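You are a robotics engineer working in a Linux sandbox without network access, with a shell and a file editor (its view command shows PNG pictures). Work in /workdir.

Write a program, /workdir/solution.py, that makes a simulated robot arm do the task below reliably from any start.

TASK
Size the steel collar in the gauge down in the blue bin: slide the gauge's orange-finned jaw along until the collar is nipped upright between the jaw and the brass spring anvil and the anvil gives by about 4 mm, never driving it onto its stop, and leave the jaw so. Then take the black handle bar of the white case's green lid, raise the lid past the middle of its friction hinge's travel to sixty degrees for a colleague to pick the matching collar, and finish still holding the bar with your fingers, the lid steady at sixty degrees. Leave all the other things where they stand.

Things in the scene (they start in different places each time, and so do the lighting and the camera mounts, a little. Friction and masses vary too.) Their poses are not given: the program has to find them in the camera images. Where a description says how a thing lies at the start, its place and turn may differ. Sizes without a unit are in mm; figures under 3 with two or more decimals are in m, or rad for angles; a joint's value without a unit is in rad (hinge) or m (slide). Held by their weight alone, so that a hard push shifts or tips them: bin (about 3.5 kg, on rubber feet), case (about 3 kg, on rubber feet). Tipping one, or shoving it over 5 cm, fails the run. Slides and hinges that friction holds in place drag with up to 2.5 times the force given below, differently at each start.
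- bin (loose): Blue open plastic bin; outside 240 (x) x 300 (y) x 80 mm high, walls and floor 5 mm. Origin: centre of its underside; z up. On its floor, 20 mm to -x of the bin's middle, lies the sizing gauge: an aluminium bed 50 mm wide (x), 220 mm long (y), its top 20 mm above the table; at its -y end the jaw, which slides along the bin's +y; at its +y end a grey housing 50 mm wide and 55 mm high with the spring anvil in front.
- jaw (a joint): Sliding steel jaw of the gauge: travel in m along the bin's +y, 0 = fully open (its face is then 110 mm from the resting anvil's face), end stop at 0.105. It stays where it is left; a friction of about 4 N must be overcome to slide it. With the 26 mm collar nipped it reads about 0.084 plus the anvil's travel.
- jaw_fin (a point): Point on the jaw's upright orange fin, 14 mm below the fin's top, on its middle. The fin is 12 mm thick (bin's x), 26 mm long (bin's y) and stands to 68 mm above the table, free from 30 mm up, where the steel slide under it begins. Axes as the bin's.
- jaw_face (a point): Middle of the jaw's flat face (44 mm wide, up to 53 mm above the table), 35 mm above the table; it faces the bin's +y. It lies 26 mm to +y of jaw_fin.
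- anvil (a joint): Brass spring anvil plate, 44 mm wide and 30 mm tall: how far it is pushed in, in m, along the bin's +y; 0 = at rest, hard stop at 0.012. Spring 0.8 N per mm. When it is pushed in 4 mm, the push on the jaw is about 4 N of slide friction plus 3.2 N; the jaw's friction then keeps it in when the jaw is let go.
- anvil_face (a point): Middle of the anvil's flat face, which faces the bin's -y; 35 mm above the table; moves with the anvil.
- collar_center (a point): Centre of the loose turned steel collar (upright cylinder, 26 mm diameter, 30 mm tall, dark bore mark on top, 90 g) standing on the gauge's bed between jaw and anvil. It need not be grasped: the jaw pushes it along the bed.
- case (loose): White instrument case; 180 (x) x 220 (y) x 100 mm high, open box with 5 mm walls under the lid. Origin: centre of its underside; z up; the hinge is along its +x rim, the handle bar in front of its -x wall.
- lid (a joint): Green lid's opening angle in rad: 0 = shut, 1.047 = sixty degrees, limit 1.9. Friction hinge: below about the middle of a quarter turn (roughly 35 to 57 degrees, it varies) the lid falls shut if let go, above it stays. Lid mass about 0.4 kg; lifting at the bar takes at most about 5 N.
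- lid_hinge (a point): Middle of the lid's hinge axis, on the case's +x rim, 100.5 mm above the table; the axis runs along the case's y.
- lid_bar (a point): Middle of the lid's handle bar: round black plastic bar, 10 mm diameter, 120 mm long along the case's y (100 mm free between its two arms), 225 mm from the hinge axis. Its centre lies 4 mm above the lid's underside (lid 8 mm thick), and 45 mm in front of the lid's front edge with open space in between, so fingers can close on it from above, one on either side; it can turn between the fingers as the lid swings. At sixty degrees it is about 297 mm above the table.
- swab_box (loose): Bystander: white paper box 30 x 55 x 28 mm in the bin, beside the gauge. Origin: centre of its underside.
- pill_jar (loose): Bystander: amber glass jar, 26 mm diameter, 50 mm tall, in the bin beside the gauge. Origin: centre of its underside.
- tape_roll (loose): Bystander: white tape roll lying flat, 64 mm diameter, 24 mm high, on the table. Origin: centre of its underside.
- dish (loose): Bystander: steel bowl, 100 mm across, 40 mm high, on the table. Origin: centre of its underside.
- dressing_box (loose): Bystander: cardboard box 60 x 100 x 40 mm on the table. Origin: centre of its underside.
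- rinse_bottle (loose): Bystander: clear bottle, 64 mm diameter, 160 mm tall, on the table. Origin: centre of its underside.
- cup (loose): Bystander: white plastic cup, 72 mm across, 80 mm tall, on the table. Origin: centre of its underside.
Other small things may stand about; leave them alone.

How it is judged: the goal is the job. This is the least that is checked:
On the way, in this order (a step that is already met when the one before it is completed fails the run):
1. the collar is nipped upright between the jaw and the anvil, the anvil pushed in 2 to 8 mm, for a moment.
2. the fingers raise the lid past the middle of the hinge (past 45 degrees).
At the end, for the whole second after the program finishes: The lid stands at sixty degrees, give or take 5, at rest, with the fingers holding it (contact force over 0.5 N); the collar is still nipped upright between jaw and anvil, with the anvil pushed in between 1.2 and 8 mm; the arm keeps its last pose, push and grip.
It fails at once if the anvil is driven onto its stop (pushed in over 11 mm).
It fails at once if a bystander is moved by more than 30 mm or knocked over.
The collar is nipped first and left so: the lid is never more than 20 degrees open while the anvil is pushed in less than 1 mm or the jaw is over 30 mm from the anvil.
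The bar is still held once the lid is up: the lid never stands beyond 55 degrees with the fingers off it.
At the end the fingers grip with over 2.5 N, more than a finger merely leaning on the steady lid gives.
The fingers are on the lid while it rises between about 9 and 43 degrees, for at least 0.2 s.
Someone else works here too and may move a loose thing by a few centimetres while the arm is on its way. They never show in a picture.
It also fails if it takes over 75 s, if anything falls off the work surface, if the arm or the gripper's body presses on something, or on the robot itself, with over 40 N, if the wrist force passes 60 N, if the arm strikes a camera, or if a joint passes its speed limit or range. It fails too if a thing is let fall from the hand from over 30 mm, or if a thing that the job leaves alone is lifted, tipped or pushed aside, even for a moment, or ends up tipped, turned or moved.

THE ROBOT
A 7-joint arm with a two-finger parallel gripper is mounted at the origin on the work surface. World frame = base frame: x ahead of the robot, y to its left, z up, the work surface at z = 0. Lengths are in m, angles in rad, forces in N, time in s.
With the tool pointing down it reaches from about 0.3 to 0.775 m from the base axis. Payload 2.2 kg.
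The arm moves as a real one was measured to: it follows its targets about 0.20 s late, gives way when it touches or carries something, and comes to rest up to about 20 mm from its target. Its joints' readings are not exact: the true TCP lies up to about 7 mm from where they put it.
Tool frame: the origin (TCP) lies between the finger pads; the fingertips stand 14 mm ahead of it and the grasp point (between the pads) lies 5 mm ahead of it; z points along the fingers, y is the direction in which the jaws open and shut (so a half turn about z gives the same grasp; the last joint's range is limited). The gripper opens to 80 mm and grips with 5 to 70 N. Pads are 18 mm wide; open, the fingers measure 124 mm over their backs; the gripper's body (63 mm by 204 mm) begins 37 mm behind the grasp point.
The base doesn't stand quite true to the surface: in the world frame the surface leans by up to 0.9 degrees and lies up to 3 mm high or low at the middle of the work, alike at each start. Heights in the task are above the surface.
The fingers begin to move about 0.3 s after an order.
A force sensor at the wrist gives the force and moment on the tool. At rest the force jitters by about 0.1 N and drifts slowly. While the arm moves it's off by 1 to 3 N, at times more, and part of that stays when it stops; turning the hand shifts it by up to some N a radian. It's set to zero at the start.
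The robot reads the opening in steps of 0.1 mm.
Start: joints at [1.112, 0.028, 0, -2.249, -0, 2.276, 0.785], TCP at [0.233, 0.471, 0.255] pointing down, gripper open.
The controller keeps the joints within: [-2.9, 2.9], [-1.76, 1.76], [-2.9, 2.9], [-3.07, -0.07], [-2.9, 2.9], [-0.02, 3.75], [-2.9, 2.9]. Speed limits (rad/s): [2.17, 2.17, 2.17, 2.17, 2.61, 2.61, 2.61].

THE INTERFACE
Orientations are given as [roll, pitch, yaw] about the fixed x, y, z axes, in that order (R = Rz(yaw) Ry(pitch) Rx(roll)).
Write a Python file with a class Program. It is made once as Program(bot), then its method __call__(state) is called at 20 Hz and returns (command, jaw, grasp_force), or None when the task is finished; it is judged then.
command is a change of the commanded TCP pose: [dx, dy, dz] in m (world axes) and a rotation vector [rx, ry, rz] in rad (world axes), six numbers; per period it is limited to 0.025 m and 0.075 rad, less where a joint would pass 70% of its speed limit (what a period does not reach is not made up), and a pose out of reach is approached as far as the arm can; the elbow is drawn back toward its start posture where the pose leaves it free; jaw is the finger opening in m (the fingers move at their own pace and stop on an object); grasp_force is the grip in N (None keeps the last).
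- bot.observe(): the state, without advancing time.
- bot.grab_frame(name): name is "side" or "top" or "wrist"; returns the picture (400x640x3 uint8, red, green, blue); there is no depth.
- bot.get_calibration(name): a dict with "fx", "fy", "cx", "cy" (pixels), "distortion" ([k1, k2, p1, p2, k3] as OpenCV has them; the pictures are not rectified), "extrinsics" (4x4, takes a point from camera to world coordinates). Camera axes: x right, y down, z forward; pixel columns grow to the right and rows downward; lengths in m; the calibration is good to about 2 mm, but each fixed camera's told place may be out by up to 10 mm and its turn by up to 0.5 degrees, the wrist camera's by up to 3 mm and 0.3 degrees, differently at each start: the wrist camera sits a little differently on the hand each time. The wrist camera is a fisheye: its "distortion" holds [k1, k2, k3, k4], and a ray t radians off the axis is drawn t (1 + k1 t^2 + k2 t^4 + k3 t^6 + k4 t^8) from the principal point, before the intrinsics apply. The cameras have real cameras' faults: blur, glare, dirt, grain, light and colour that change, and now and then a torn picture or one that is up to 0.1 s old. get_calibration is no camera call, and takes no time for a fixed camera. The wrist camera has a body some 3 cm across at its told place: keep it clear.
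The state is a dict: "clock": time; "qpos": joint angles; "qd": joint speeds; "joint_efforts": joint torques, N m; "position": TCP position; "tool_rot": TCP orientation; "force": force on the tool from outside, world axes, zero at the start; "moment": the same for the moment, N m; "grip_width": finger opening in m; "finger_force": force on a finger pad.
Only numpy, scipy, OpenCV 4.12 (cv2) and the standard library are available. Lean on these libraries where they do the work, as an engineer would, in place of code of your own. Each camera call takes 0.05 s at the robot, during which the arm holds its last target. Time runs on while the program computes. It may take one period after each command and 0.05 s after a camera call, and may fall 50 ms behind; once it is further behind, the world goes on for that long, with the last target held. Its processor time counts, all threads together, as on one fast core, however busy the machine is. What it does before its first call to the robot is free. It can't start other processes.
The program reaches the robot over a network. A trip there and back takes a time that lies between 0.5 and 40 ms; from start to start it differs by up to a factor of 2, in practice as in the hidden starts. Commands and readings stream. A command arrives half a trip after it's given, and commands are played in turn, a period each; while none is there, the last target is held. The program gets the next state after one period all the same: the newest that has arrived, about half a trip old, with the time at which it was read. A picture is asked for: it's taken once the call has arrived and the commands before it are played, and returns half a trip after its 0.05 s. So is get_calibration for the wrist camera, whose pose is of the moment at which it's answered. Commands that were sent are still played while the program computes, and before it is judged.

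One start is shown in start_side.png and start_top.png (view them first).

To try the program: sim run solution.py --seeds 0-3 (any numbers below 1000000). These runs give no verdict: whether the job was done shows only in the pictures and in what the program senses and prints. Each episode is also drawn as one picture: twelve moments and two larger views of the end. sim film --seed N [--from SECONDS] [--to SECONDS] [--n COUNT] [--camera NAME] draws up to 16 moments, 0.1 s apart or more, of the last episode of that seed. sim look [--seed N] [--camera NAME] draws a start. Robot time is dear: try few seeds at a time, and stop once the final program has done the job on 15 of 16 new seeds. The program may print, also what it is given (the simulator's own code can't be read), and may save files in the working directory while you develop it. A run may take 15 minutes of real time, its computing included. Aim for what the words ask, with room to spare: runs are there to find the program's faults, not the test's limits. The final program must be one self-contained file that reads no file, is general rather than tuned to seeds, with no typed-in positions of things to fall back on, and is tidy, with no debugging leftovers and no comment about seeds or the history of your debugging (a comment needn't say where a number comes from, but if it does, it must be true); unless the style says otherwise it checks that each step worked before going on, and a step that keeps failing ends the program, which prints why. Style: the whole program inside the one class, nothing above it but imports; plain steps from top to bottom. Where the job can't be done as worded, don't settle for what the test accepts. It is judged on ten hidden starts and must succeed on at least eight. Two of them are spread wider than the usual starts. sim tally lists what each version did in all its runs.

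```bash
cd /workdir; ls -la; sim --help; nproc; python3 -V
```

View /workdir/start_side.png

View /workdir/start_top.png

```text
total 660
drwxr-xr-x  3 agent agent   4096 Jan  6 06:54 .
drwxr-xr-x 23 root  root    4096 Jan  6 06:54 ..
drwxr-xr-x  2 agent agent   4096 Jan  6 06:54 pics
-rw-r--r--  1 agent agent 290764 Jan  1  1970 start_side.png
-rw-r--r--  1 agent agent 369297 Jan  1  1970 start_top.png
usage: sim [-h] {run,look,film,tally} ...

positional arguments:
  {run,look,film,tally}

options:
  -h, --help            show this help message and exit
4
Python 3.13.15
```

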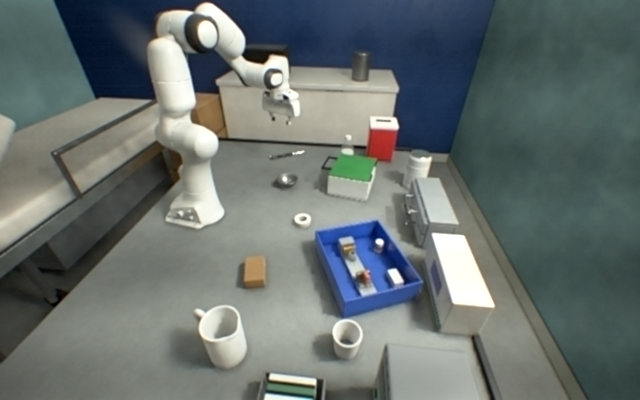

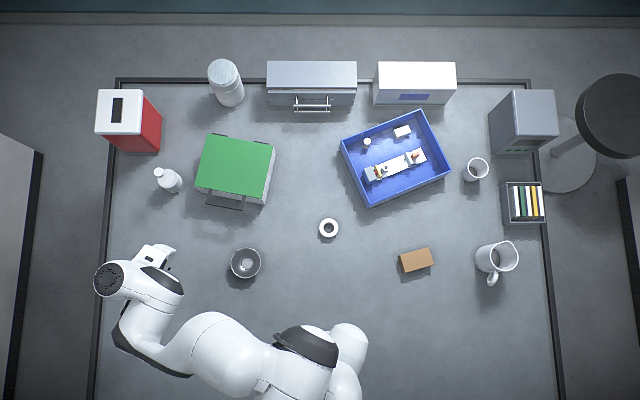

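```bash
cd /workdir; for c in run look film tally; do sim $c --help; done; ls pics; python3 -c "import cv2,scipy,numpy;print(cv2.__version__,scipy.__version__,numpy.__version__)"; python3 -c "import matplotlib"
```

```bash
cd /workdir; for s in 1 2 3 4 5 6; do sim look --seed $s --camera top; done; sim look --seed 1 --camera wrist; ls pics
```

```text
usage: sim run [-h] [--seeds SEEDS] [--film] program

positional arguments:
  program

options:
  -h, --help     show this help message and exit
  --seeds SEEDS
  --film
usage: sim look [-h] [--seed SEED] [--camera CAMERA]

options:
  -h, --help       show this help message and exit
  --seed SEED
  --camera CAMERA
usage: sim film [-h] [--seed SEED] [--from START] [--to STOP] [--n N]
                [--camera CAMERA]

options:
  -h, --help       show this help message and exit
  --seed SEED
  --from START
  --to STOP
  --n N
  --camera CAMERA
usage: sim tally [-h] [program]

positional arguments:
  program

options:
  -h, --help  show this help message and exit
4.12.0 1.16.1 2.3.5
Traceback (most recent call last):
  File "<string>", line 1, in <module>
    import matplotlib
ModuleNotFoundError: No module named 'matplotlib'
```

```text
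picture: /workdir/pics/look_1.png
picture: /workdir/pics/look_2.png
picture: /workdir/pics/look_3.png
picture: /workdir/pics/look_4.png
picture: /workdir/pics/look_5.png
picture: /workdir/pics/look_6.png
picture: /workdir/pics/look_7.png
look_1.png
look_2.png
look_3.png
look_4.png
look_5.png
look_6.png
look_7.png
```

```bash
cd /workdir; python3 -c "
import cv2,numpy as np
I=[cv2.imread(f'pics/look_{i}.png') for i in range(1,8)]
print([i.shape for i in I])
cv2.imwrite('m.png',np.vstack([np.hstack(I[0:2]),np.hstack(I[2:4]),np.hstack(I[4:6])]))"
```

View /workdir/m.png

View /workdir/pics/look_7.png

```text
[(400, 640, 3), (400, 640, 3), (400, 640, 3), (400, 640, 3), (400, 640, 3), (400, 640, 3), (400, 640, 3)]
```

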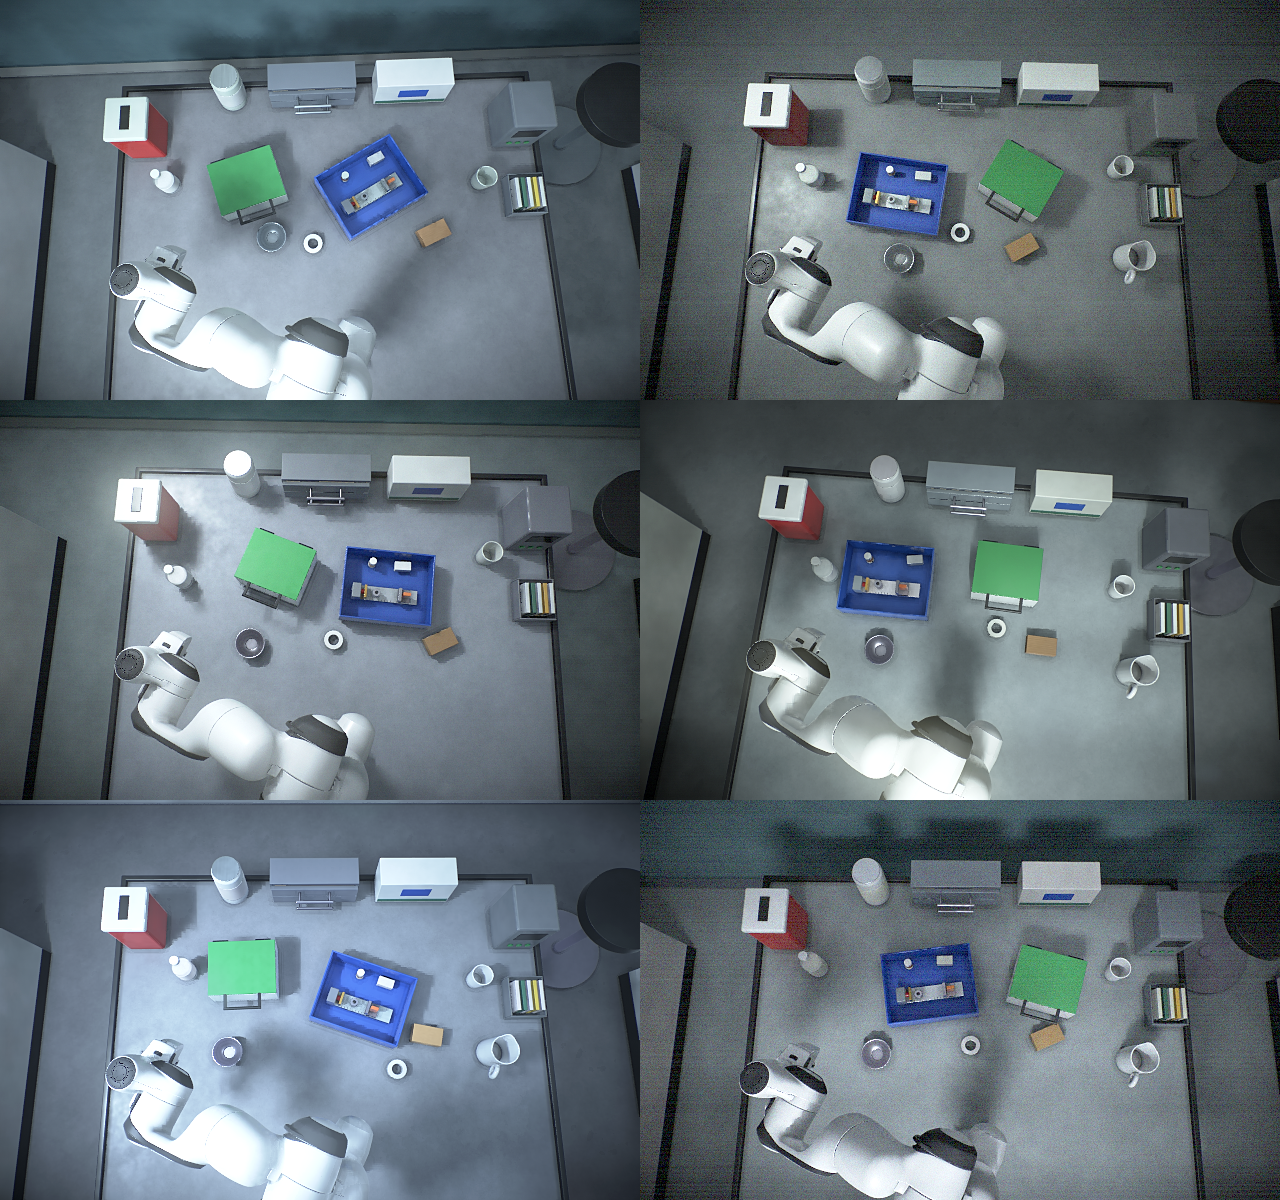

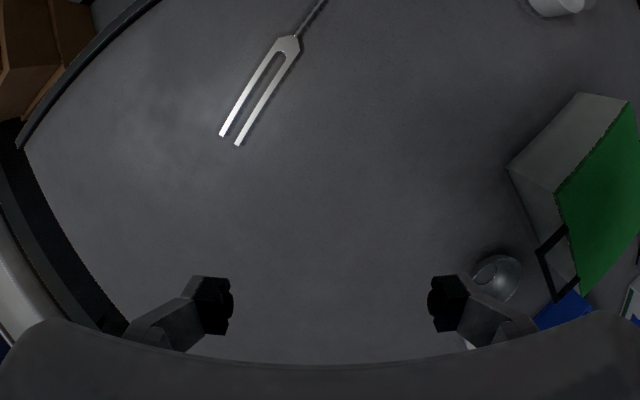

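```bash
cd /workdir; mkdir -p dev data; cat > dev/p0.py <<'E'
import numpy as np, pickle, time
class Program:
    def __init__(s,bot):
        s.bot=bot
    def __call__(s,st):
        np.set_printoptions(precision=4,suppress=True)
        print(st)
        D={}
        for n in ['top','side','wrist']:
            c=s.bot.get_calibration(n); print(n,c)
            D[n]=(c,s.bot.grab_frame(n))
        D['st']=st
        pickle.dump(D,open('/workdir/data/p0.pkl','wb'))
        return None
E
sim run dev/p0.py --seeds 1
```

```text
seed 1: ran (1.46 s)
  peaks (forces smoothed over 0.04 s; joint_speed as a share of its limit): {'wrist_N': 0.03, 'joint_speed': 0.0}
  printed:
    {'clock': 0.0, 'qpos': array([ 1.1119,  0.0296,  0.0001, -2.2541,  0.    ,  2.276 ,  0.7854]), 'qd': array([-0.0015, -0.0001,  0.0017,  0.0015,  0.0011,  0.0013,  0.0006]), 'joint_efforts': array([ -0.2335, -29.6478,  -0.1429,  22.0202,   0.5089,   2.5979,
             0.0336]), 'position': array([0.2315, 0.4686, 0.2514]), 'tool_rot': array([-3.1416,  0.0077,  1.112 ]), 'force': array([0., 0., 0.]), 'moment': array([ 0.0031, -0.007 ,  0.0021]), 'finger_force': 0.0, 'grip_width': 0.080512}
    top {'fx': 428.95, 'fy': 428.95, 'cx': 320.86, 'cy': 199.125, 'distortion': array([0., 0., 0., 0., 0.]), 'extrinsics': array([[-0.0376, -0.9808,  0.1915,  0.2022],
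           [-0.9993,  0.0375, -0.0041,  0.0555],
           [-0.0032, -0.1916, -0.9815,  1.4674],
           [ 0.    ,  0.    ,  0.    ,  1.    ]])}
    side {'fx': 291.4111111111111, 'fy': 291.23333333333335, 'cx': 320.6222222222222, 'cy': 203.5888888888889, 'distortion': array([0., 0., 0., 0., 0.]), 'extrinsics': array([[ 0.9972,  0.01  , -0.0747,  0.5648],
           [ 0.0661, -0.594 ,  0.8018, -0.8773],
           [-0.0364, -0.8044, -0.5929,  0.7629],
           [ 0.    ,  0.    ,  0.    ,  1.    ]])}
    wrist {'fx': 298.97600000000006, 'fy': 299.072, 'cx': 319.93600000000004, 'cy': 192.49200000000002, 'distortion': array([-0.0225, -0.0009,  0.0005, -0.0008]), 'extrinsics': array([[ 0.8972, -0.4142, -0.1535,  0.2597],
           [-0.4417, -0.8413, -0.3115,  0.5378],
           [-0.0001,  0.3473, -0.9377,  0.3299],
           [ 0.    ,  0.    ,  0.    ,  1.    ]])}
1 run
```

```bash
cd /workdir; cat > dev/p1.py <<'E'
import numpy as np, pickle, time, cv2
from scipy.spatial.transform import Rotation as Rot
class Program:
    def __init__(s,bot):
        s.bot=bot; s.g=s.run(); s.log=[]; s.pics=[]; s.jaw=0.04
    def __call__(s,st):
        s.st=st
        c=next(s.g,None)
        if c is None:
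            pickle.dump((s.log,s.pics),open('/workdir/data/p1_%d.pkl'%int(time.time()*1000%1e9),'wb')); return None
        s.log.append((st,s.p.copy(),s.R.as_rotvec()))
        return c,s.jaw,20
    def snap(s,n,tag):
        im=s.bot.grab_frame(n); c=s.bot.get_calibration(n); s.pics.append((tag,n,im,c,s.bot.observe())); return im,c
    def rect(s,m,c,z):
        m=cv2.morphologyEx(m.astype(np.uint8),cv2.MORPH_OPEN,np.ones((3,3),np.uint8))
        k=max(cv2.findContours(m,cv2.RETR_EXTERNAL,cv2.CHAIN_APPROX_NONE)[0],key=cv2.contourArea)[:,0].astype(float)
        T=c['extrinsics']; r=np.c_[(k[:,0]-c['cx'])/c['fx'],(k[:,1]-c['cy'])/c['fy'],np.ones(len(k))]@T[:3,:3].T
        P=T[:3,3]+r*((z-T[2,3])/r[:,2:])
        (x,y),(w,h),a=cv2.minAreaRect((P[:,:2]*1000).astype(np.float32))
        if w>h: a+=90
        a=(a+90)%180-90
        print(x,y,w,h,a)
        return np.array([x/1000,y/1000,0]),np.radians(a)
    def go(s,p,yaw,T,hold=1.0):
        R=Rot.from_euler('xyz',[np.pi,0,yaw]); p0=s.p.copy(); R0=s.R; rv=(R*R0.inv()).as_rotvec(); n=int(T*20)
        for i in range(1,n+1):
            u=i/n; u=u*u*(3-2*u)
            q=p0+(p-p0)*u; Q=Rot.from_rotvec(rv*u)*R0
            c=np.r_[q-s.p,(Q*s.R.inv()).as_rotvec()]; s.p=q; s.R=Q
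            yield c
        for i in range(int(hold*20)): yield np.zeros(6)
        print('err',np.round((s.st['position']-p)*1000,1),np.degrees((Rot.from_euler('xyz',s.st['tool_rot'])*R.inv()).as_rotvec()).round(2),s.st['force'].round(1),s.st['qpos'].round(2))
    def run(s):
        s.p=s.st['position'].copy(); s.R=Rot.from_euler('xyz',s.st['tool_rot'])
        im,c=s.snap('top','top'); s.snap('side','side')
        h=cv2.cvtColor(cv2.GaussianBlur(im,(0,0),1),cv2.COLOR_RGB2HSV)
        b,by=s.rect(cv2.inRange(h,(105,130,50),(130,255,255)),c,.07)
        k,ky=s.rect(cv2.inRange(h,(50,80,50),(80,255,255)),c,.108)
        B=lambda x,y,z:b+Rot.from_euler('z',by).apply([x,y,z])
        K=lambda x,y,z:k+Rot.from_euler('z',ky).apply([x,y,z])
        yield from s.go(B(-.02,-.02,.26),by+np.pi/2,3); s.snap('wrist','b26')
        yield from s.go(B(-.02,-.07,.18),by+np.pi/2,1); s.snap('wrist','b18')
        yield from s.go(B(-.02,-.07,.12),by+np.pi/2,1); s.snap('wrist','b12')
        yield from s.go(B(-.02,.01,.12),by+np.pi/2,2); s.snap('wrist','b12e')
        yield from s.go(B(-.02,.01,.26),by+np.pi/2,1,0)
        yield from s.go(K(-.11,-.02,.28),ky+np.pi/2,2.5); s.snap('wrist','k28')
        yield from s.go(K(-.135,0,.20),ky+np.pi/2,1); s.snap('wrist','k20')
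        yield from s.go(K(-.135,0,.155),ky+np.pi/2,1); s.snap('wrist','k15')
E
sim run dev/p1.py --seeds 1-2; ls data
```

```text
seed 1: ran (21.29 s)
  peaks (forces smoothed over 0.04 s; joint_speed as a share of its limit): {'wrist_N': 0.98, 'joint_speed': 0.45}
  printed:
    517.7673950195312 -116.93605041503906 241.72071838378906 303.21893310546875 28.653701782226562
    543.9478149414062 292.9740905761719 179.15005493164062 219.11669921875 16.725557327270508
    err [-4.2  3.7 -2.6] [-0.28  0.04 -0.45] [ 0.7  1.4 -0.5] [ 0.16  0.02 -0.43 -2.25  0.01  2.27 -1.55]
    err [-5.8  5.8 -1.6] [ 0.76  1.21 -0.47] [ 0.3  0.9 -0.2] [-0.12  0.26 -0.21 -2.16  0.09  2.39 -1.67]
    err [-3.1  4.9 -0.7] [ 1.04  1.17 -0.19] [0.6 1.  0.1] [-0.24  0.38 -0.1  -2.16  0.08  2.51 -1.67]
    err [ 1.7  0.3 -4.8] [1.22 1.39 0.34] [ 0.8  0.9 -0.2] [-0.22  0.28 -0.01 -2.34  0.04  2.59 -1.56]
    err [  2.5   2.2 -18.6] [ 1.13 -0.13  0.5 ] [1.3 0.1 0.3] [-0.22  0.01 -0.01 -2.31  0.03  2.32 -1.55]
    err [-3.2 -1.8 -2.8] [ 0.7  -0.14  0.64] [ 0.3  0.7 -0.5] [ 0.28 -0.07  0.21 -2.31  0.03  2.24 -0.61]
    err [-1.6 -0.2  0.2] [0.42 1.51 0.4 ] [0.6 0.9 0.1] [ 0.42  0.02  0.13 -2.42  0.03  2.42 -0.56]
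    err [-2.  -0.6  0.9] [0.36 1.43 0.4 ] [0.4 0.3 0. ] [ 0.48  0.12  0.07 -2.44  0.02  2.54 -0.55]
seed 2: ran (21.3 s)
  peaks (forces smoothed over 0.04 s; joint_speed as a share of its limit): {'wrist_N': 1.01, 'joint_speed': 0.2}; upsets: ['case was moved 19 mm at 18.8 s']
  printed:
    508.048095703125 243.17056274414062 299.2738342285156 241.73428344726562 -7.521766662597656
    561.5687866210938 -169.1118927001953 222.70358276367188 181.4358367919922 -30.201171875
    err [-4.1 -1.3 -2.3] [-0.12 -0.59 -0.48] [ 0.3 -0.2  0.5] [ 0.6   0.04 -0.17 -2.23  0.    2.28 -0.21]
    err [-1.7  0.1 -0.1] [-0.72  0.81 -0.35] [-0.1  0.1  0.3] [ 0.46  0.13 -0.11 -2.35  0.01  2.45 -0.3 ]
    err [-3.3 -0.3  0.3] [-0.63  0.79 -0.38] [ 0.  -0.1 -0.1] [ 0.41  0.25 -0.05 -2.36  0.02  2.6  -0.3 ]
    err [-3.1 -3.7  0. ] [ 0.79 -0.21  0.52] [ 0.  -0.3 -0. ] [ 0.47  0.34  0.01 -2.24  0.02  2.58 -0.2 ]
    err [  3.2   0.3 -18.4] [ 0.83 -0.07  0.59] [0.3 0.  1.1] [ 0.47  0.13  0.01 -2.16  0.02  2.29 -0.2 ]
    err [-0.6  3.7 -5.6] [ 0.12 -0.26 -0.65] [-0.2  0.2  0.2] [-0.07 -0.15 -0.2  -2.4  -0.04  2.26 -0.49]
    err [-2.5  1.3  0.4] [0.03 1.09 1.  ] [-0.1 -0.2 -0.2] [-0.13 -0.06 -0.09 -2.52 -0.01  2.44 -0.49]
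    err [-2.9  1.9  1.1] [0.01 1.04 0.62] [ 0.   0.2 -0.2] [-0.17  0.04 -0.05 -2.54 -0.    2.57 -0.49]
seed 1 drawn, picture: /workdir/pics/film_3_1.png
seed 2 drawn, picture: /workdir/pics/film_3_2.png
2 run
p0.pkl
p1_218639398.pkl
p1_218639572.pkl
```

```bash
cd /workdir; cat > dev/mont.py <<'E'
import pickle,sys,cv2,numpy as np
log,pics=pickle.load(open(sys.argv[1],'rb'))[:2]
I=[cv2.putText(p[2][...,::-1].copy(),p[0],(5,20),0,.6,(0,255,255),1) for p in pics if p[1]=='wrist']
if len(sys.argv)>3: I=[I[int(i)] for i in sys.argv[3].split(',')]
while len(I)%3: I.append(I[0]*0)
cv2.imwrite(sys.argv[2],np.vstack([np.hstack(I[i:i+3]) for i in range(0,len(I),3)]))
E
python3 dev/mont.py data/p1_218639398.pkl m.png; python3 dev/mont.py data/p1_218639572.pkl m2.png
```

View /workdir/m.png

View /workdir/m2.png

View /workdir/pics/film_3_2.png

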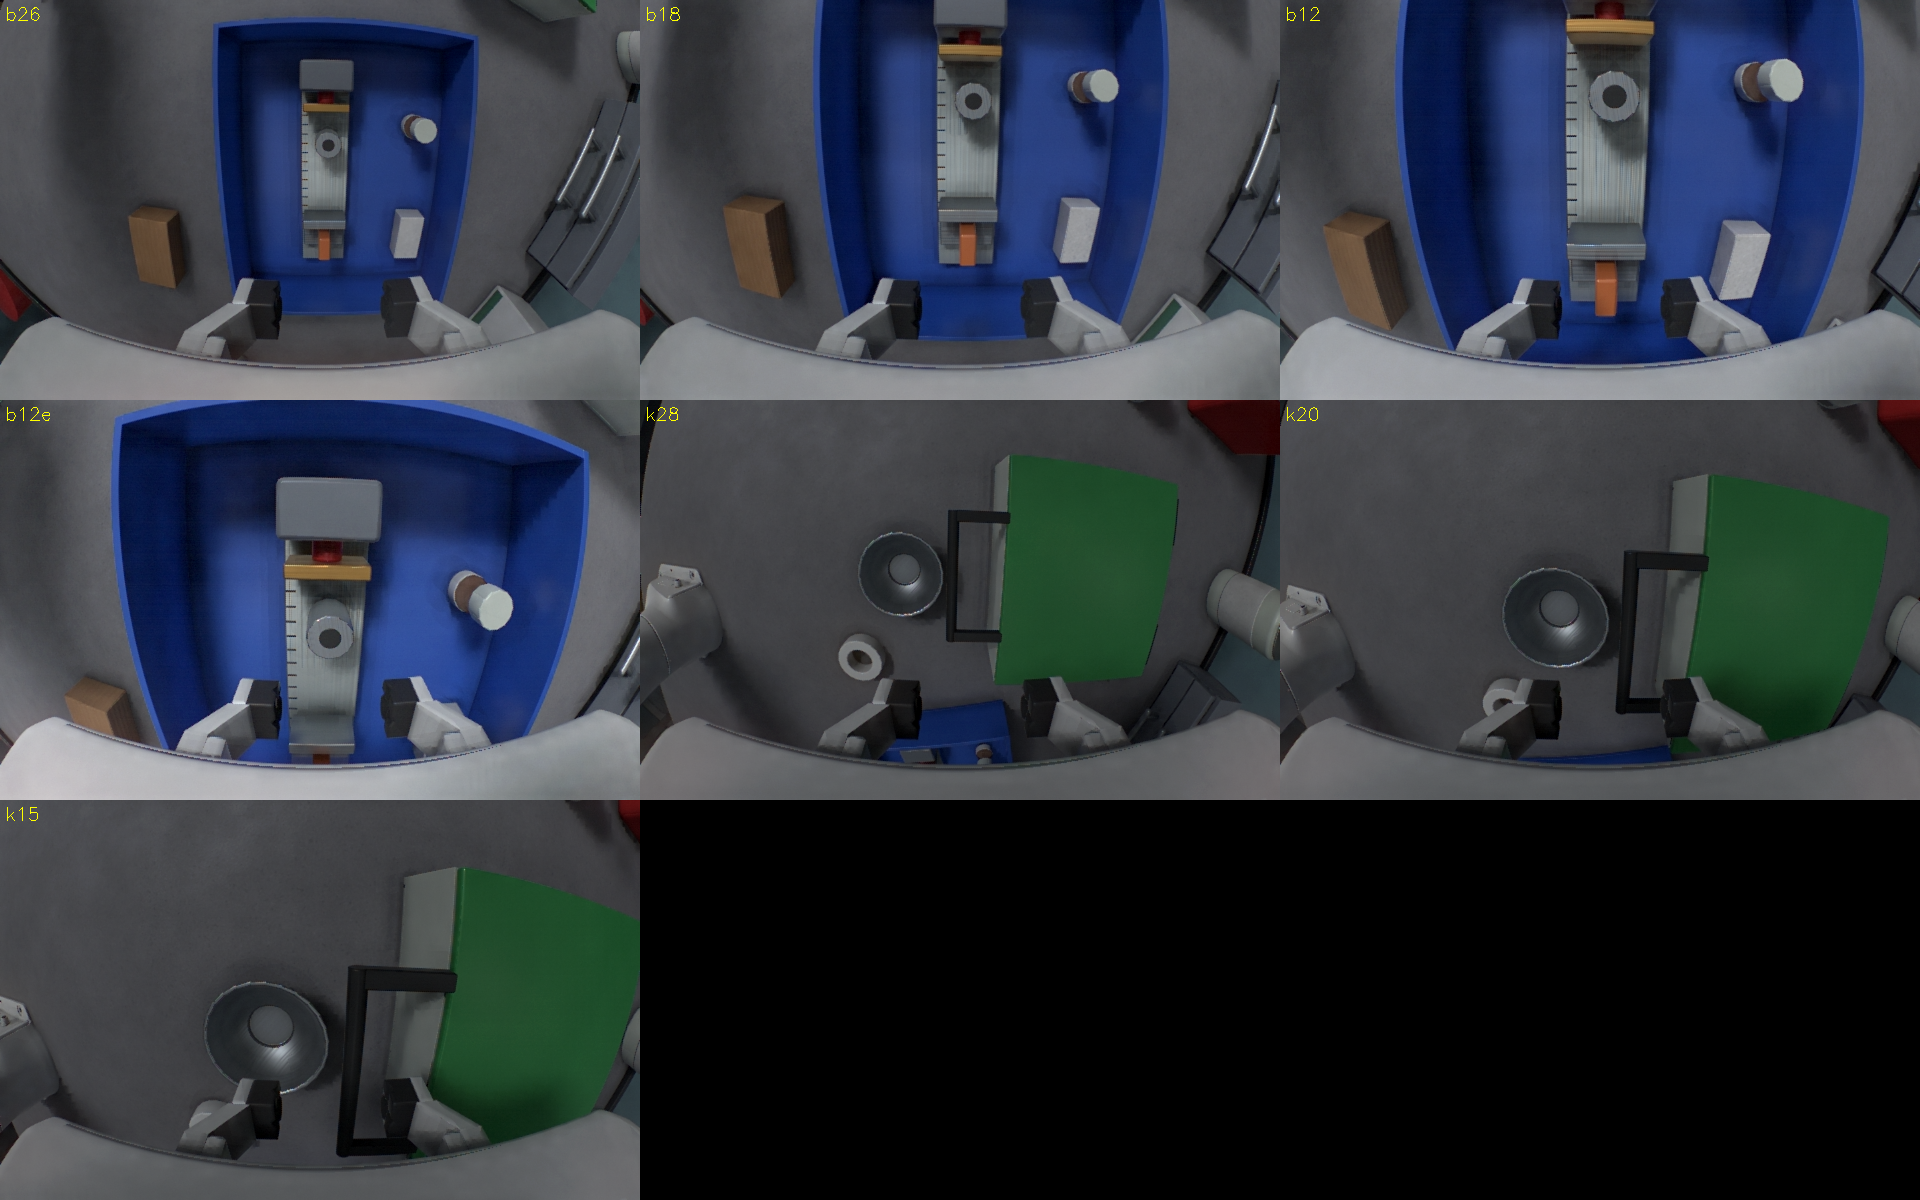

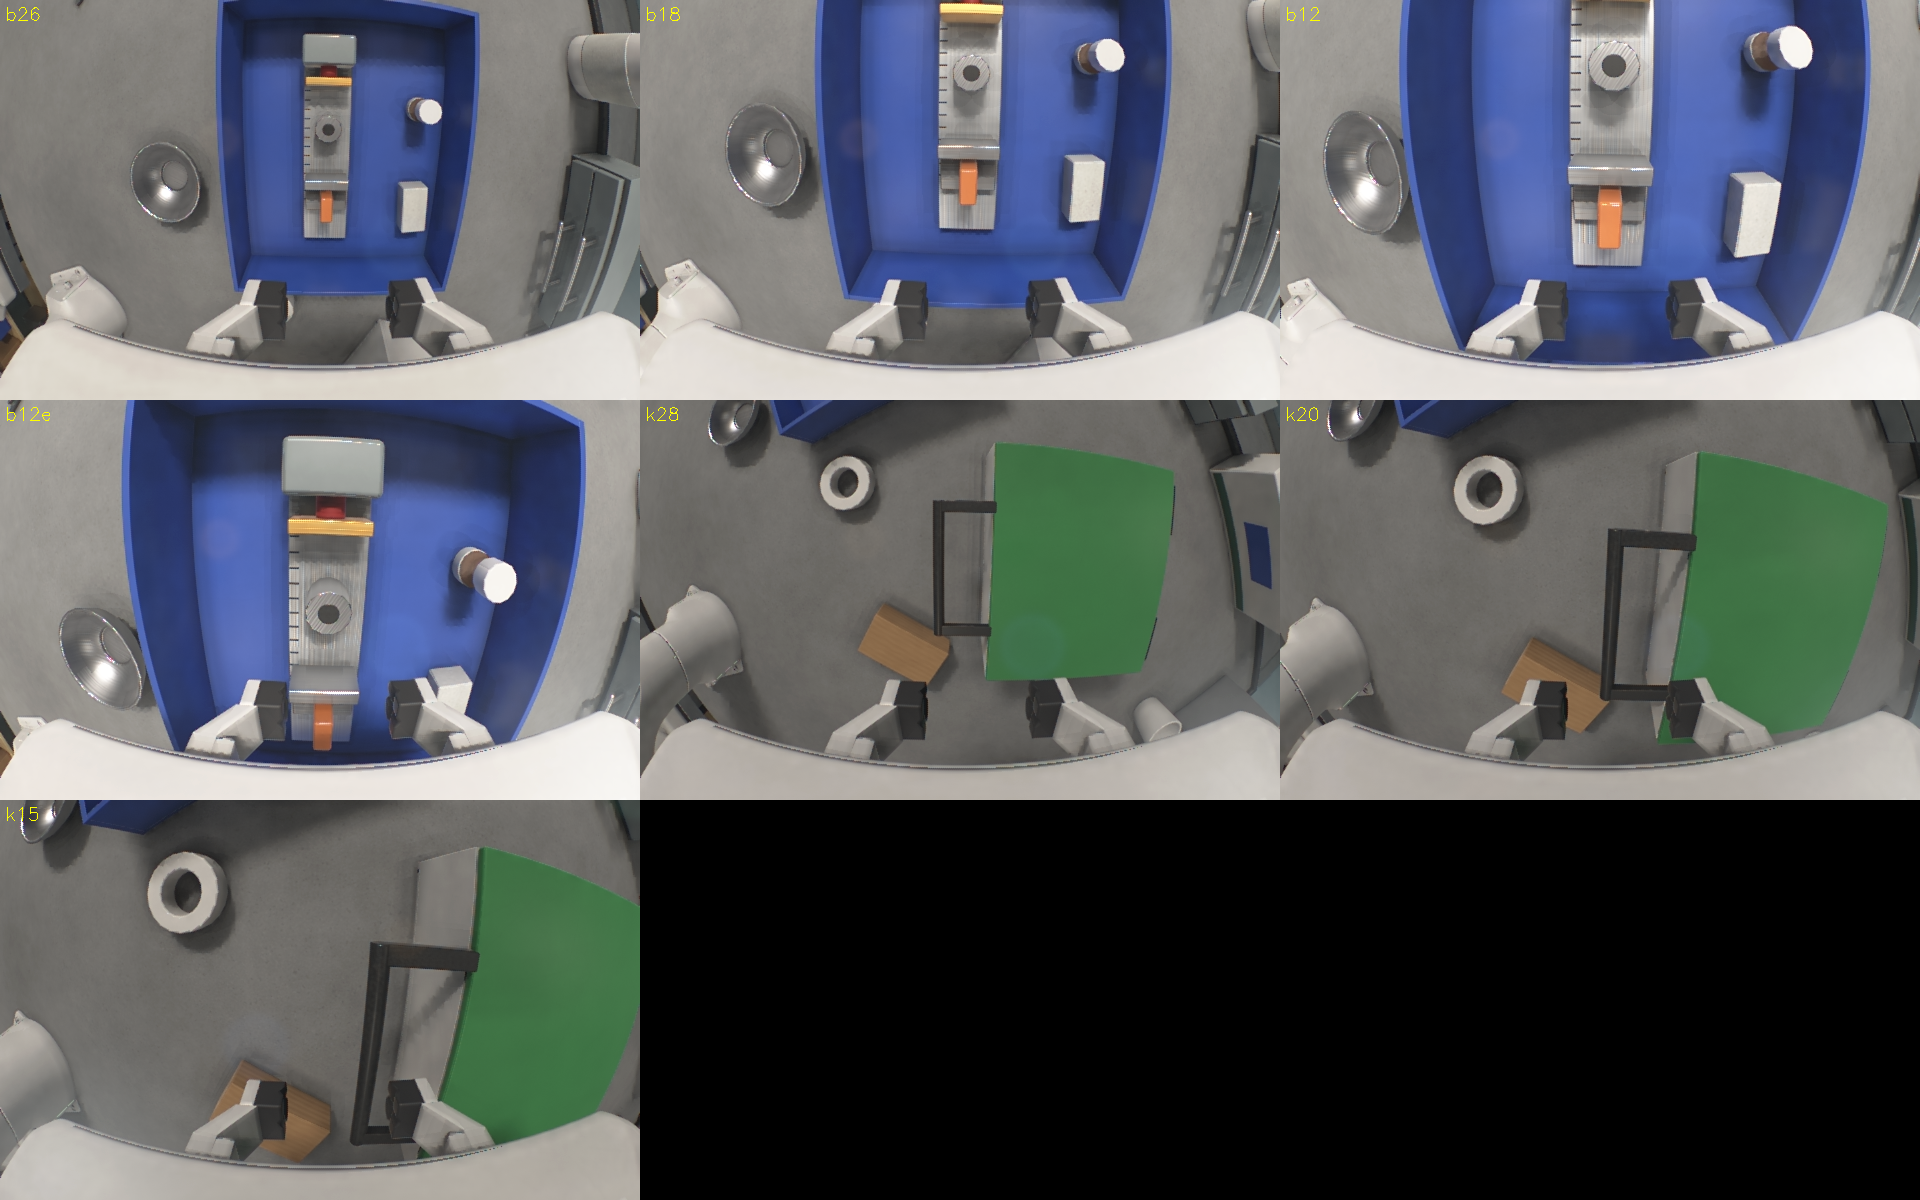

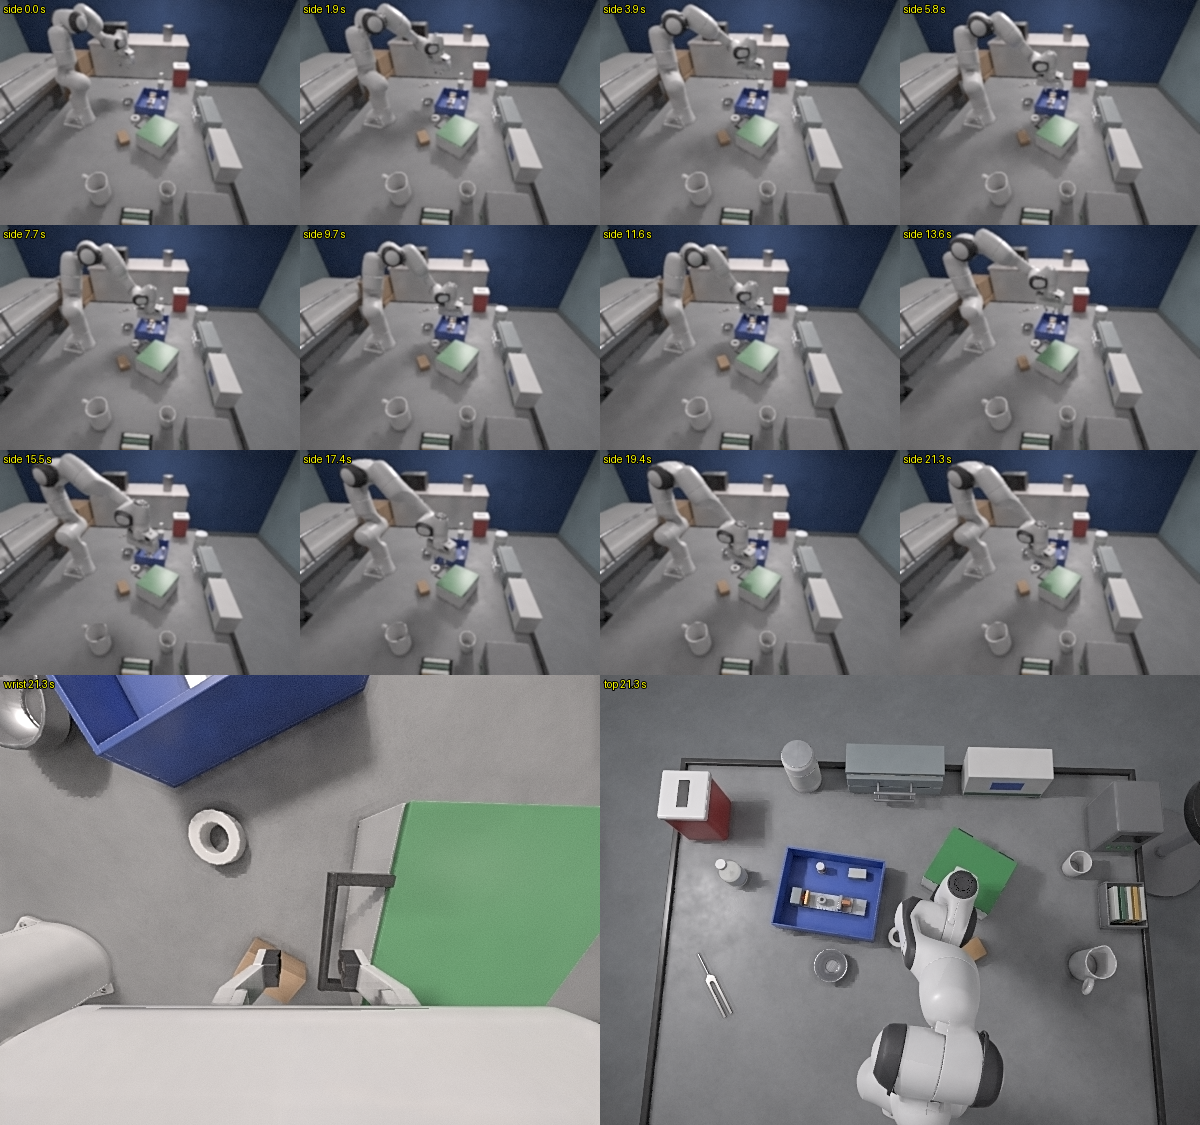

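```bash
cd /workdir; cat > dev/o.py <<'E'
import pickle,sys,cv2,numpy as np
from scipy.spatial.transform import Rotation as Rot
np.set_printoptions(precision=4,suppress=True,linewidth=200)
def proj(c,P):
    T=c['extrinsics']; q=(P-T[:3,3])@T[:3,:3]; r=np.hypot(q[...,0],q[...,1]); t=np.arctan2(r,q[...,2]); k=c['distortion']
    d=t*(1+k[0]*t**2+k[1]*t**4+k[2]*t**6+k[3]*t**8)/r
    return np.stack([c['fx']*q[...,0]*d+c['cx'],c['fy']*q[...,1]*d+c['cy']],-1)
out=[]
for f,b in (('data/p1_218639398.pkl',(.5178,-.1169,28.65)),('data/p1_218639572.pkl',(.508,.2432,-7.5))):
    log,pics=pickle.load(open(f,'rb'))
    for tag,n,im,c,st in pics[2:6]:
        R=Rot.from_euler('xyz',st['tool_rot']).as_matrix(); print(tag,R.T@(c['extrinsics'][:3,3]-st['position']))
        X,Y=np.meshgrid(np.arange(-.07,.03,.0004),np.arange(.14,-.14,-.0004))
        P=np.stack([X,Y,X*0+.052],-1)@Rot.from_euler('z',b[2],degrees=True).as_matrix().T+[b[0],b[1],0]
        o=cv2.remap(im,proj(c,P).astype(np.float32),None,cv2.INTER_CUBIC)
        for y in range(0,700,25): cv2.line(o,(0,y),(20 if y%125!=100 else 50,y),(255,255,0))
        out.append(o[...,::-1])
cv2.imwrite('m.png',np.hstack(out))
for st,p,r in log[60:260:3]: print(round(st['clock'],2),p*1000,(st['position']-p)*1000,st['force'].round(1))
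E
python3 dev/o.py
```

View /workdir/m.png

```text
b26 [ 0.0739 -0.0054 -0.0791]
b18 [ 0.0739 -0.0054 -0.0791]
b12 [ 0.0739 -0.0054 -0.0791]
b12e [ 0.0739 -0.0054 -0.0791]
b26 [ 0.0739 -0.0054 -0.0791]
b18 [ 0.0739 -0.0054 -0.0791]
b12 [ 0.0739 -0.0054 -0.0791]
b12e [ 0.0739 -0.0054 -0.0791]
3.11 [485.6021 225.9607 260.    ] [-8.0884  0.5127 -1.9755] [ 0.5 -0.   0. ]
3.26 [485.6021 225.9607 260.    ] [-4.4777 -2.5278 -2.2036] [ 0.2 -0.6 -0.3]
3.41 [485.6021 225.9607 260.    ] [-3.866  -2.2977 -2.3037] [0.4 0.  0.2]
3.56 [485.6021 225.9607 260.    ] [-4.1382 -1.4427 -2.2964] [ 0.3 -0.2  0. ]
3.71 [485.6021 225.9607 260.    ] [-4.1922 -1.2439 -2.2966] [ 0.2 -0.2  0.4]
3.86 [485.6021 225.9607 260.    ] [-4.1423 -1.3233 -2.3007] [ 0.2 -0.4  0.6]
4.01 [485.6021 225.9607 260.    ] [-4.135  -1.34   -2.3324] [ 0.4 -0.2  0.4]
4.21 [485.4189 224.5728 257.76  ] [-3.954   0.1001 -0.1136] [ 0.2 -0.2  0.6]
4.36 [484.5795 218.2154 247.5   ] [-3.0411  6.2171  9.8766] [ 0.1 -0.2  0.6]
4.51 [483.2982 208.5122 231.84  ] [-1.1438 13.1203 22.1933] [-1.   0.8  1.3]
4.66 [481.8403 197.4705 214.02  ] [ 0.4159 16.4175 29.6013] [0.1 0.2 1.2]
4.81 [480.4707 187.098  197.28  ] [ 1.3434 15.9084 29.3136] [ 1.1  1.  -0.5]
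4.96 [479.4546 179.4023 184.86  ] [ 0.9707 12.2606 23.0425] [-0.8 -0.4 -1. ]
5.11 [479.057 176.391 180.   ] [-0.1619  5.6865 12.1436] [ 0.3 -1.4 -1.4]
5.26 [479.057 176.391 180.   ] [-1.2086 -0.1986  2.4188] [ 0.4 -0.4 -0.2]
5.41 [479.057 176.391 180.   ] [-1.5082 -1.2263  0.0171] [-0.6  0.2  0.2]
5.56 [479.057 176.391 180.   ] [-1.5839 -0.3285  0.0684] [-0.5  0.3  0.3]
5.71 [479.057 176.391 180.   ] [-1.6796  0.0993  0.0351] [ 0.1 -0.1  0.3]
5.86 [479.057 176.391 180.   ] [-1.6599  0.0843  0.0086] [-0.2 -0.3  0.3]
6.01 [479.057 176.391 180.   ] [-1.6571  0.0556 -0.0362] [-0.1 -0.1  0.3]
6.16 [479.057 176.391 179.565] [-1.6664  0.0988  0.3598] [-0.1  0.1  0.3]
6.37 [479.057 176.391 173.76 ] [-1.6588  0.1865  6.143 ] [ 0.1 -0.   0.2]
6.52 [479.057 176.391 163.095] [-1.6368  0.2724 16.0041] [-0.1 -0.5  0.4]
6.67 [479.057 176.391 150.   ] [-2.0802  0.0758 23.1797] [-0.5 -0.6 -0.3]
6.82 [479.057 176.391 136.905] [-2.6857 -0.2273 24.7903] [1.5 0.4 0.9]
6.97 [479.057 176.391 126.24 ] [-3.0751 -0.372  21.5331] [ 0.2 -0.3  0. ]
7.12 [479.057 176.391 120.435] [-3.0808 -0.3669 14.3096] [1.1 0.3 0.2]
7.27 [479.057 176.391 120.   ] [-3.2336 -0.4961  4.9896] [-0.1 -0.6  0.5]
7.42 [479.057 176.391 120.   ] [-3.4246 -0.6432  0.6446] [ 0.3 -0.1 -0.3]
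7.57 [479.057 176.391 120.   ] [-3.3075 -0.5631  0.3783] [-0.1  0.   0.2]
7.72 [479.057 176.391 120.   ] [-3.2619 -0.4871  0.3867] [ 0.1 -0.  -0.3]
7.87 [479.057 176.391 120.   ] [-3.2787 -0.415   0.3639] [-0.2  0.  -0.2]
8.02 [479.057 176.391 120.   ] [-3.3082 -0.3549  0.3474] [-0.  -0.2  0. ]
8.17 [479.057 176.391 120.   ] [-3.3097 -0.2886  0.3454] [ 0.1 -0.2 -0.1]
8.38 [479.2249 177.6624 120.    ] [-3.5065 -1.5002  0.3277] [-0.1 -0.1 -0.1]
8.53 [479.6932 181.2091 120.    ] [-4.0707 -4.7075  0.34  ] [ 0.3 -0.4 -0.1]
8.68 [480.4089 186.6296 120.    ] [-5.3486 -8.4385  0.3404] [0.3 0.  0.2]
8.82 [481.319  193.5223 120.    ] [ -7.0436 -12.0924   0.6015] [ 0.  -0.7 -0.1]
8.97 [482.3705 201.4856 120.    ] [ -7.7436 -15.2369   1.6553] [ 0.2 -0.3  0. ]
9.12 [483.5103 210.1182 120.    ] [ -7.579  -17.7004   2.3152] [ 0.4 -1.  -0.2]
9.28 [484.6855 219.0185 120.    ] [ -7.2158 -19.0082   2.2614] [ 0.4 -0.5 -0.6]
9.43 [485.843  227.7849 120.    ] [ -6.9687 -18.753    1.9322] [0.3 0.2 0.5]
9.57 [486.9298 236.0159 120.    ] [ -6.676  -17.5375   1.5754] [ 0.5 -0.8 -0.4]
9.72 [487.8929 243.3101 120.    ] [ -6.1574 -15.8764   1.2487] [ 0.6 -0.7 -0. ]
9.88 [488.6793 249.2659 120.    ] [ -5.7288 -13.8895   0.9428] [-0.2  0.2 -0.6]
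10.03 [489.236  253.4818 120.    ] [ -5.237  -11.3311   0.7845] [-0.3  0.8  0.6]
10.18 [489.5099 255.5563 120.    ] [-4.5687 -8.1671  0.6601] [ 0.1 -0.1 -0. ]
10.32 [489.5292 255.7026 120.    ] [-3.857  -5.0032  0.4372] [ 0.5 -0.4 -0.5]
10.47 [489.5292 255.7026 120.    ] [-3.373  -3.8148  0.1626] [-0.1 -0.2 -0.4]
10.62 [489.5292 255.7026 120.    ] [-3.1234 -3.708   0.0415] [ 0.  -0.2 -0.2]
10.78 [489.5292 255.7026 120.    ] [-3.1022 -3.6875  0.0273] [ 0.1 -0.2 -0.1]
10.93 [489.5292 255.7026 120.    ] [-3.1132 -3.6734  0.0294] [ 0.1 -0.4 -0.1]
11.07 [489.5292 255.7026 120.    ] [-3.0887 -3.6897  0.0382] [ 0.2 -0.4 -0.2]
11.22 [489.5292 255.7026 120.    ] [-3.1139 -3.6933  0.0213] [ 0.2 -0.4 -0.1]
11.43 [489.5292 255.7026 128.505 ] [-3.0878 -3.6951 -8.4611] [-0.  -0.4 -0.1]
11.57 [489.5292 255.7026 150.24  ] [ -2.4651  -3.3777 -29.2878] [ 0.  -0.3 -0.7]
11.72 [489.5292 255.7026 179.535 ] [  0.0167  -1.9628 -51.1261] [ 0.1  0.7 -0.4]
11.88 [489.5292 255.7026 210.72  ] [  2.9134  -0.3564 -60.6379] [ 0.8 -0.7 -0.5]
12.03 [489.5292 255.7026 238.125 ] [  4.62     0.7288 -55.8532] [ 0.1 -0.1 -0.7]
12.18 [489.5292 255.7026 256.08  ] [  4.4725   0.8053 -40.5763] [ 0.7  0.4 -0.6]
12.32 [489.49   255.2446 260.0237] [  3.2679   0.7612 -18.3979] [0.3 0.  1.1]
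12.47 [488.9278 248.6727 260.3635] [ 2.489   6.7159 -5.4957] [ 0.  -0.6  0.9]
12.62 [487.7651 235.0833 261.0662] [ 2.9177 19.6174 -4.6323] [-0.4 -0.3  0. ]
12.78 [486.0878 215.4789 262.08  ] [ 5.8298 33.6278 -6.6092] [0.7 1.6 0.1]
12.93 [483.9817 190.8621 263.353 ] [ 9.1442 43.2634 -8.9677] [-0.6  0.7 -0.2]
13.07 [481.5325 162.2352 264.8333] [11.5258 49.6849 -9.6357] [ 0.4  0.  -0.1]
13.22 [478.826  130.6009 266.4691] [12.8563 54.1018 -9.1876] [ 0.3  0.  -0.7]
```

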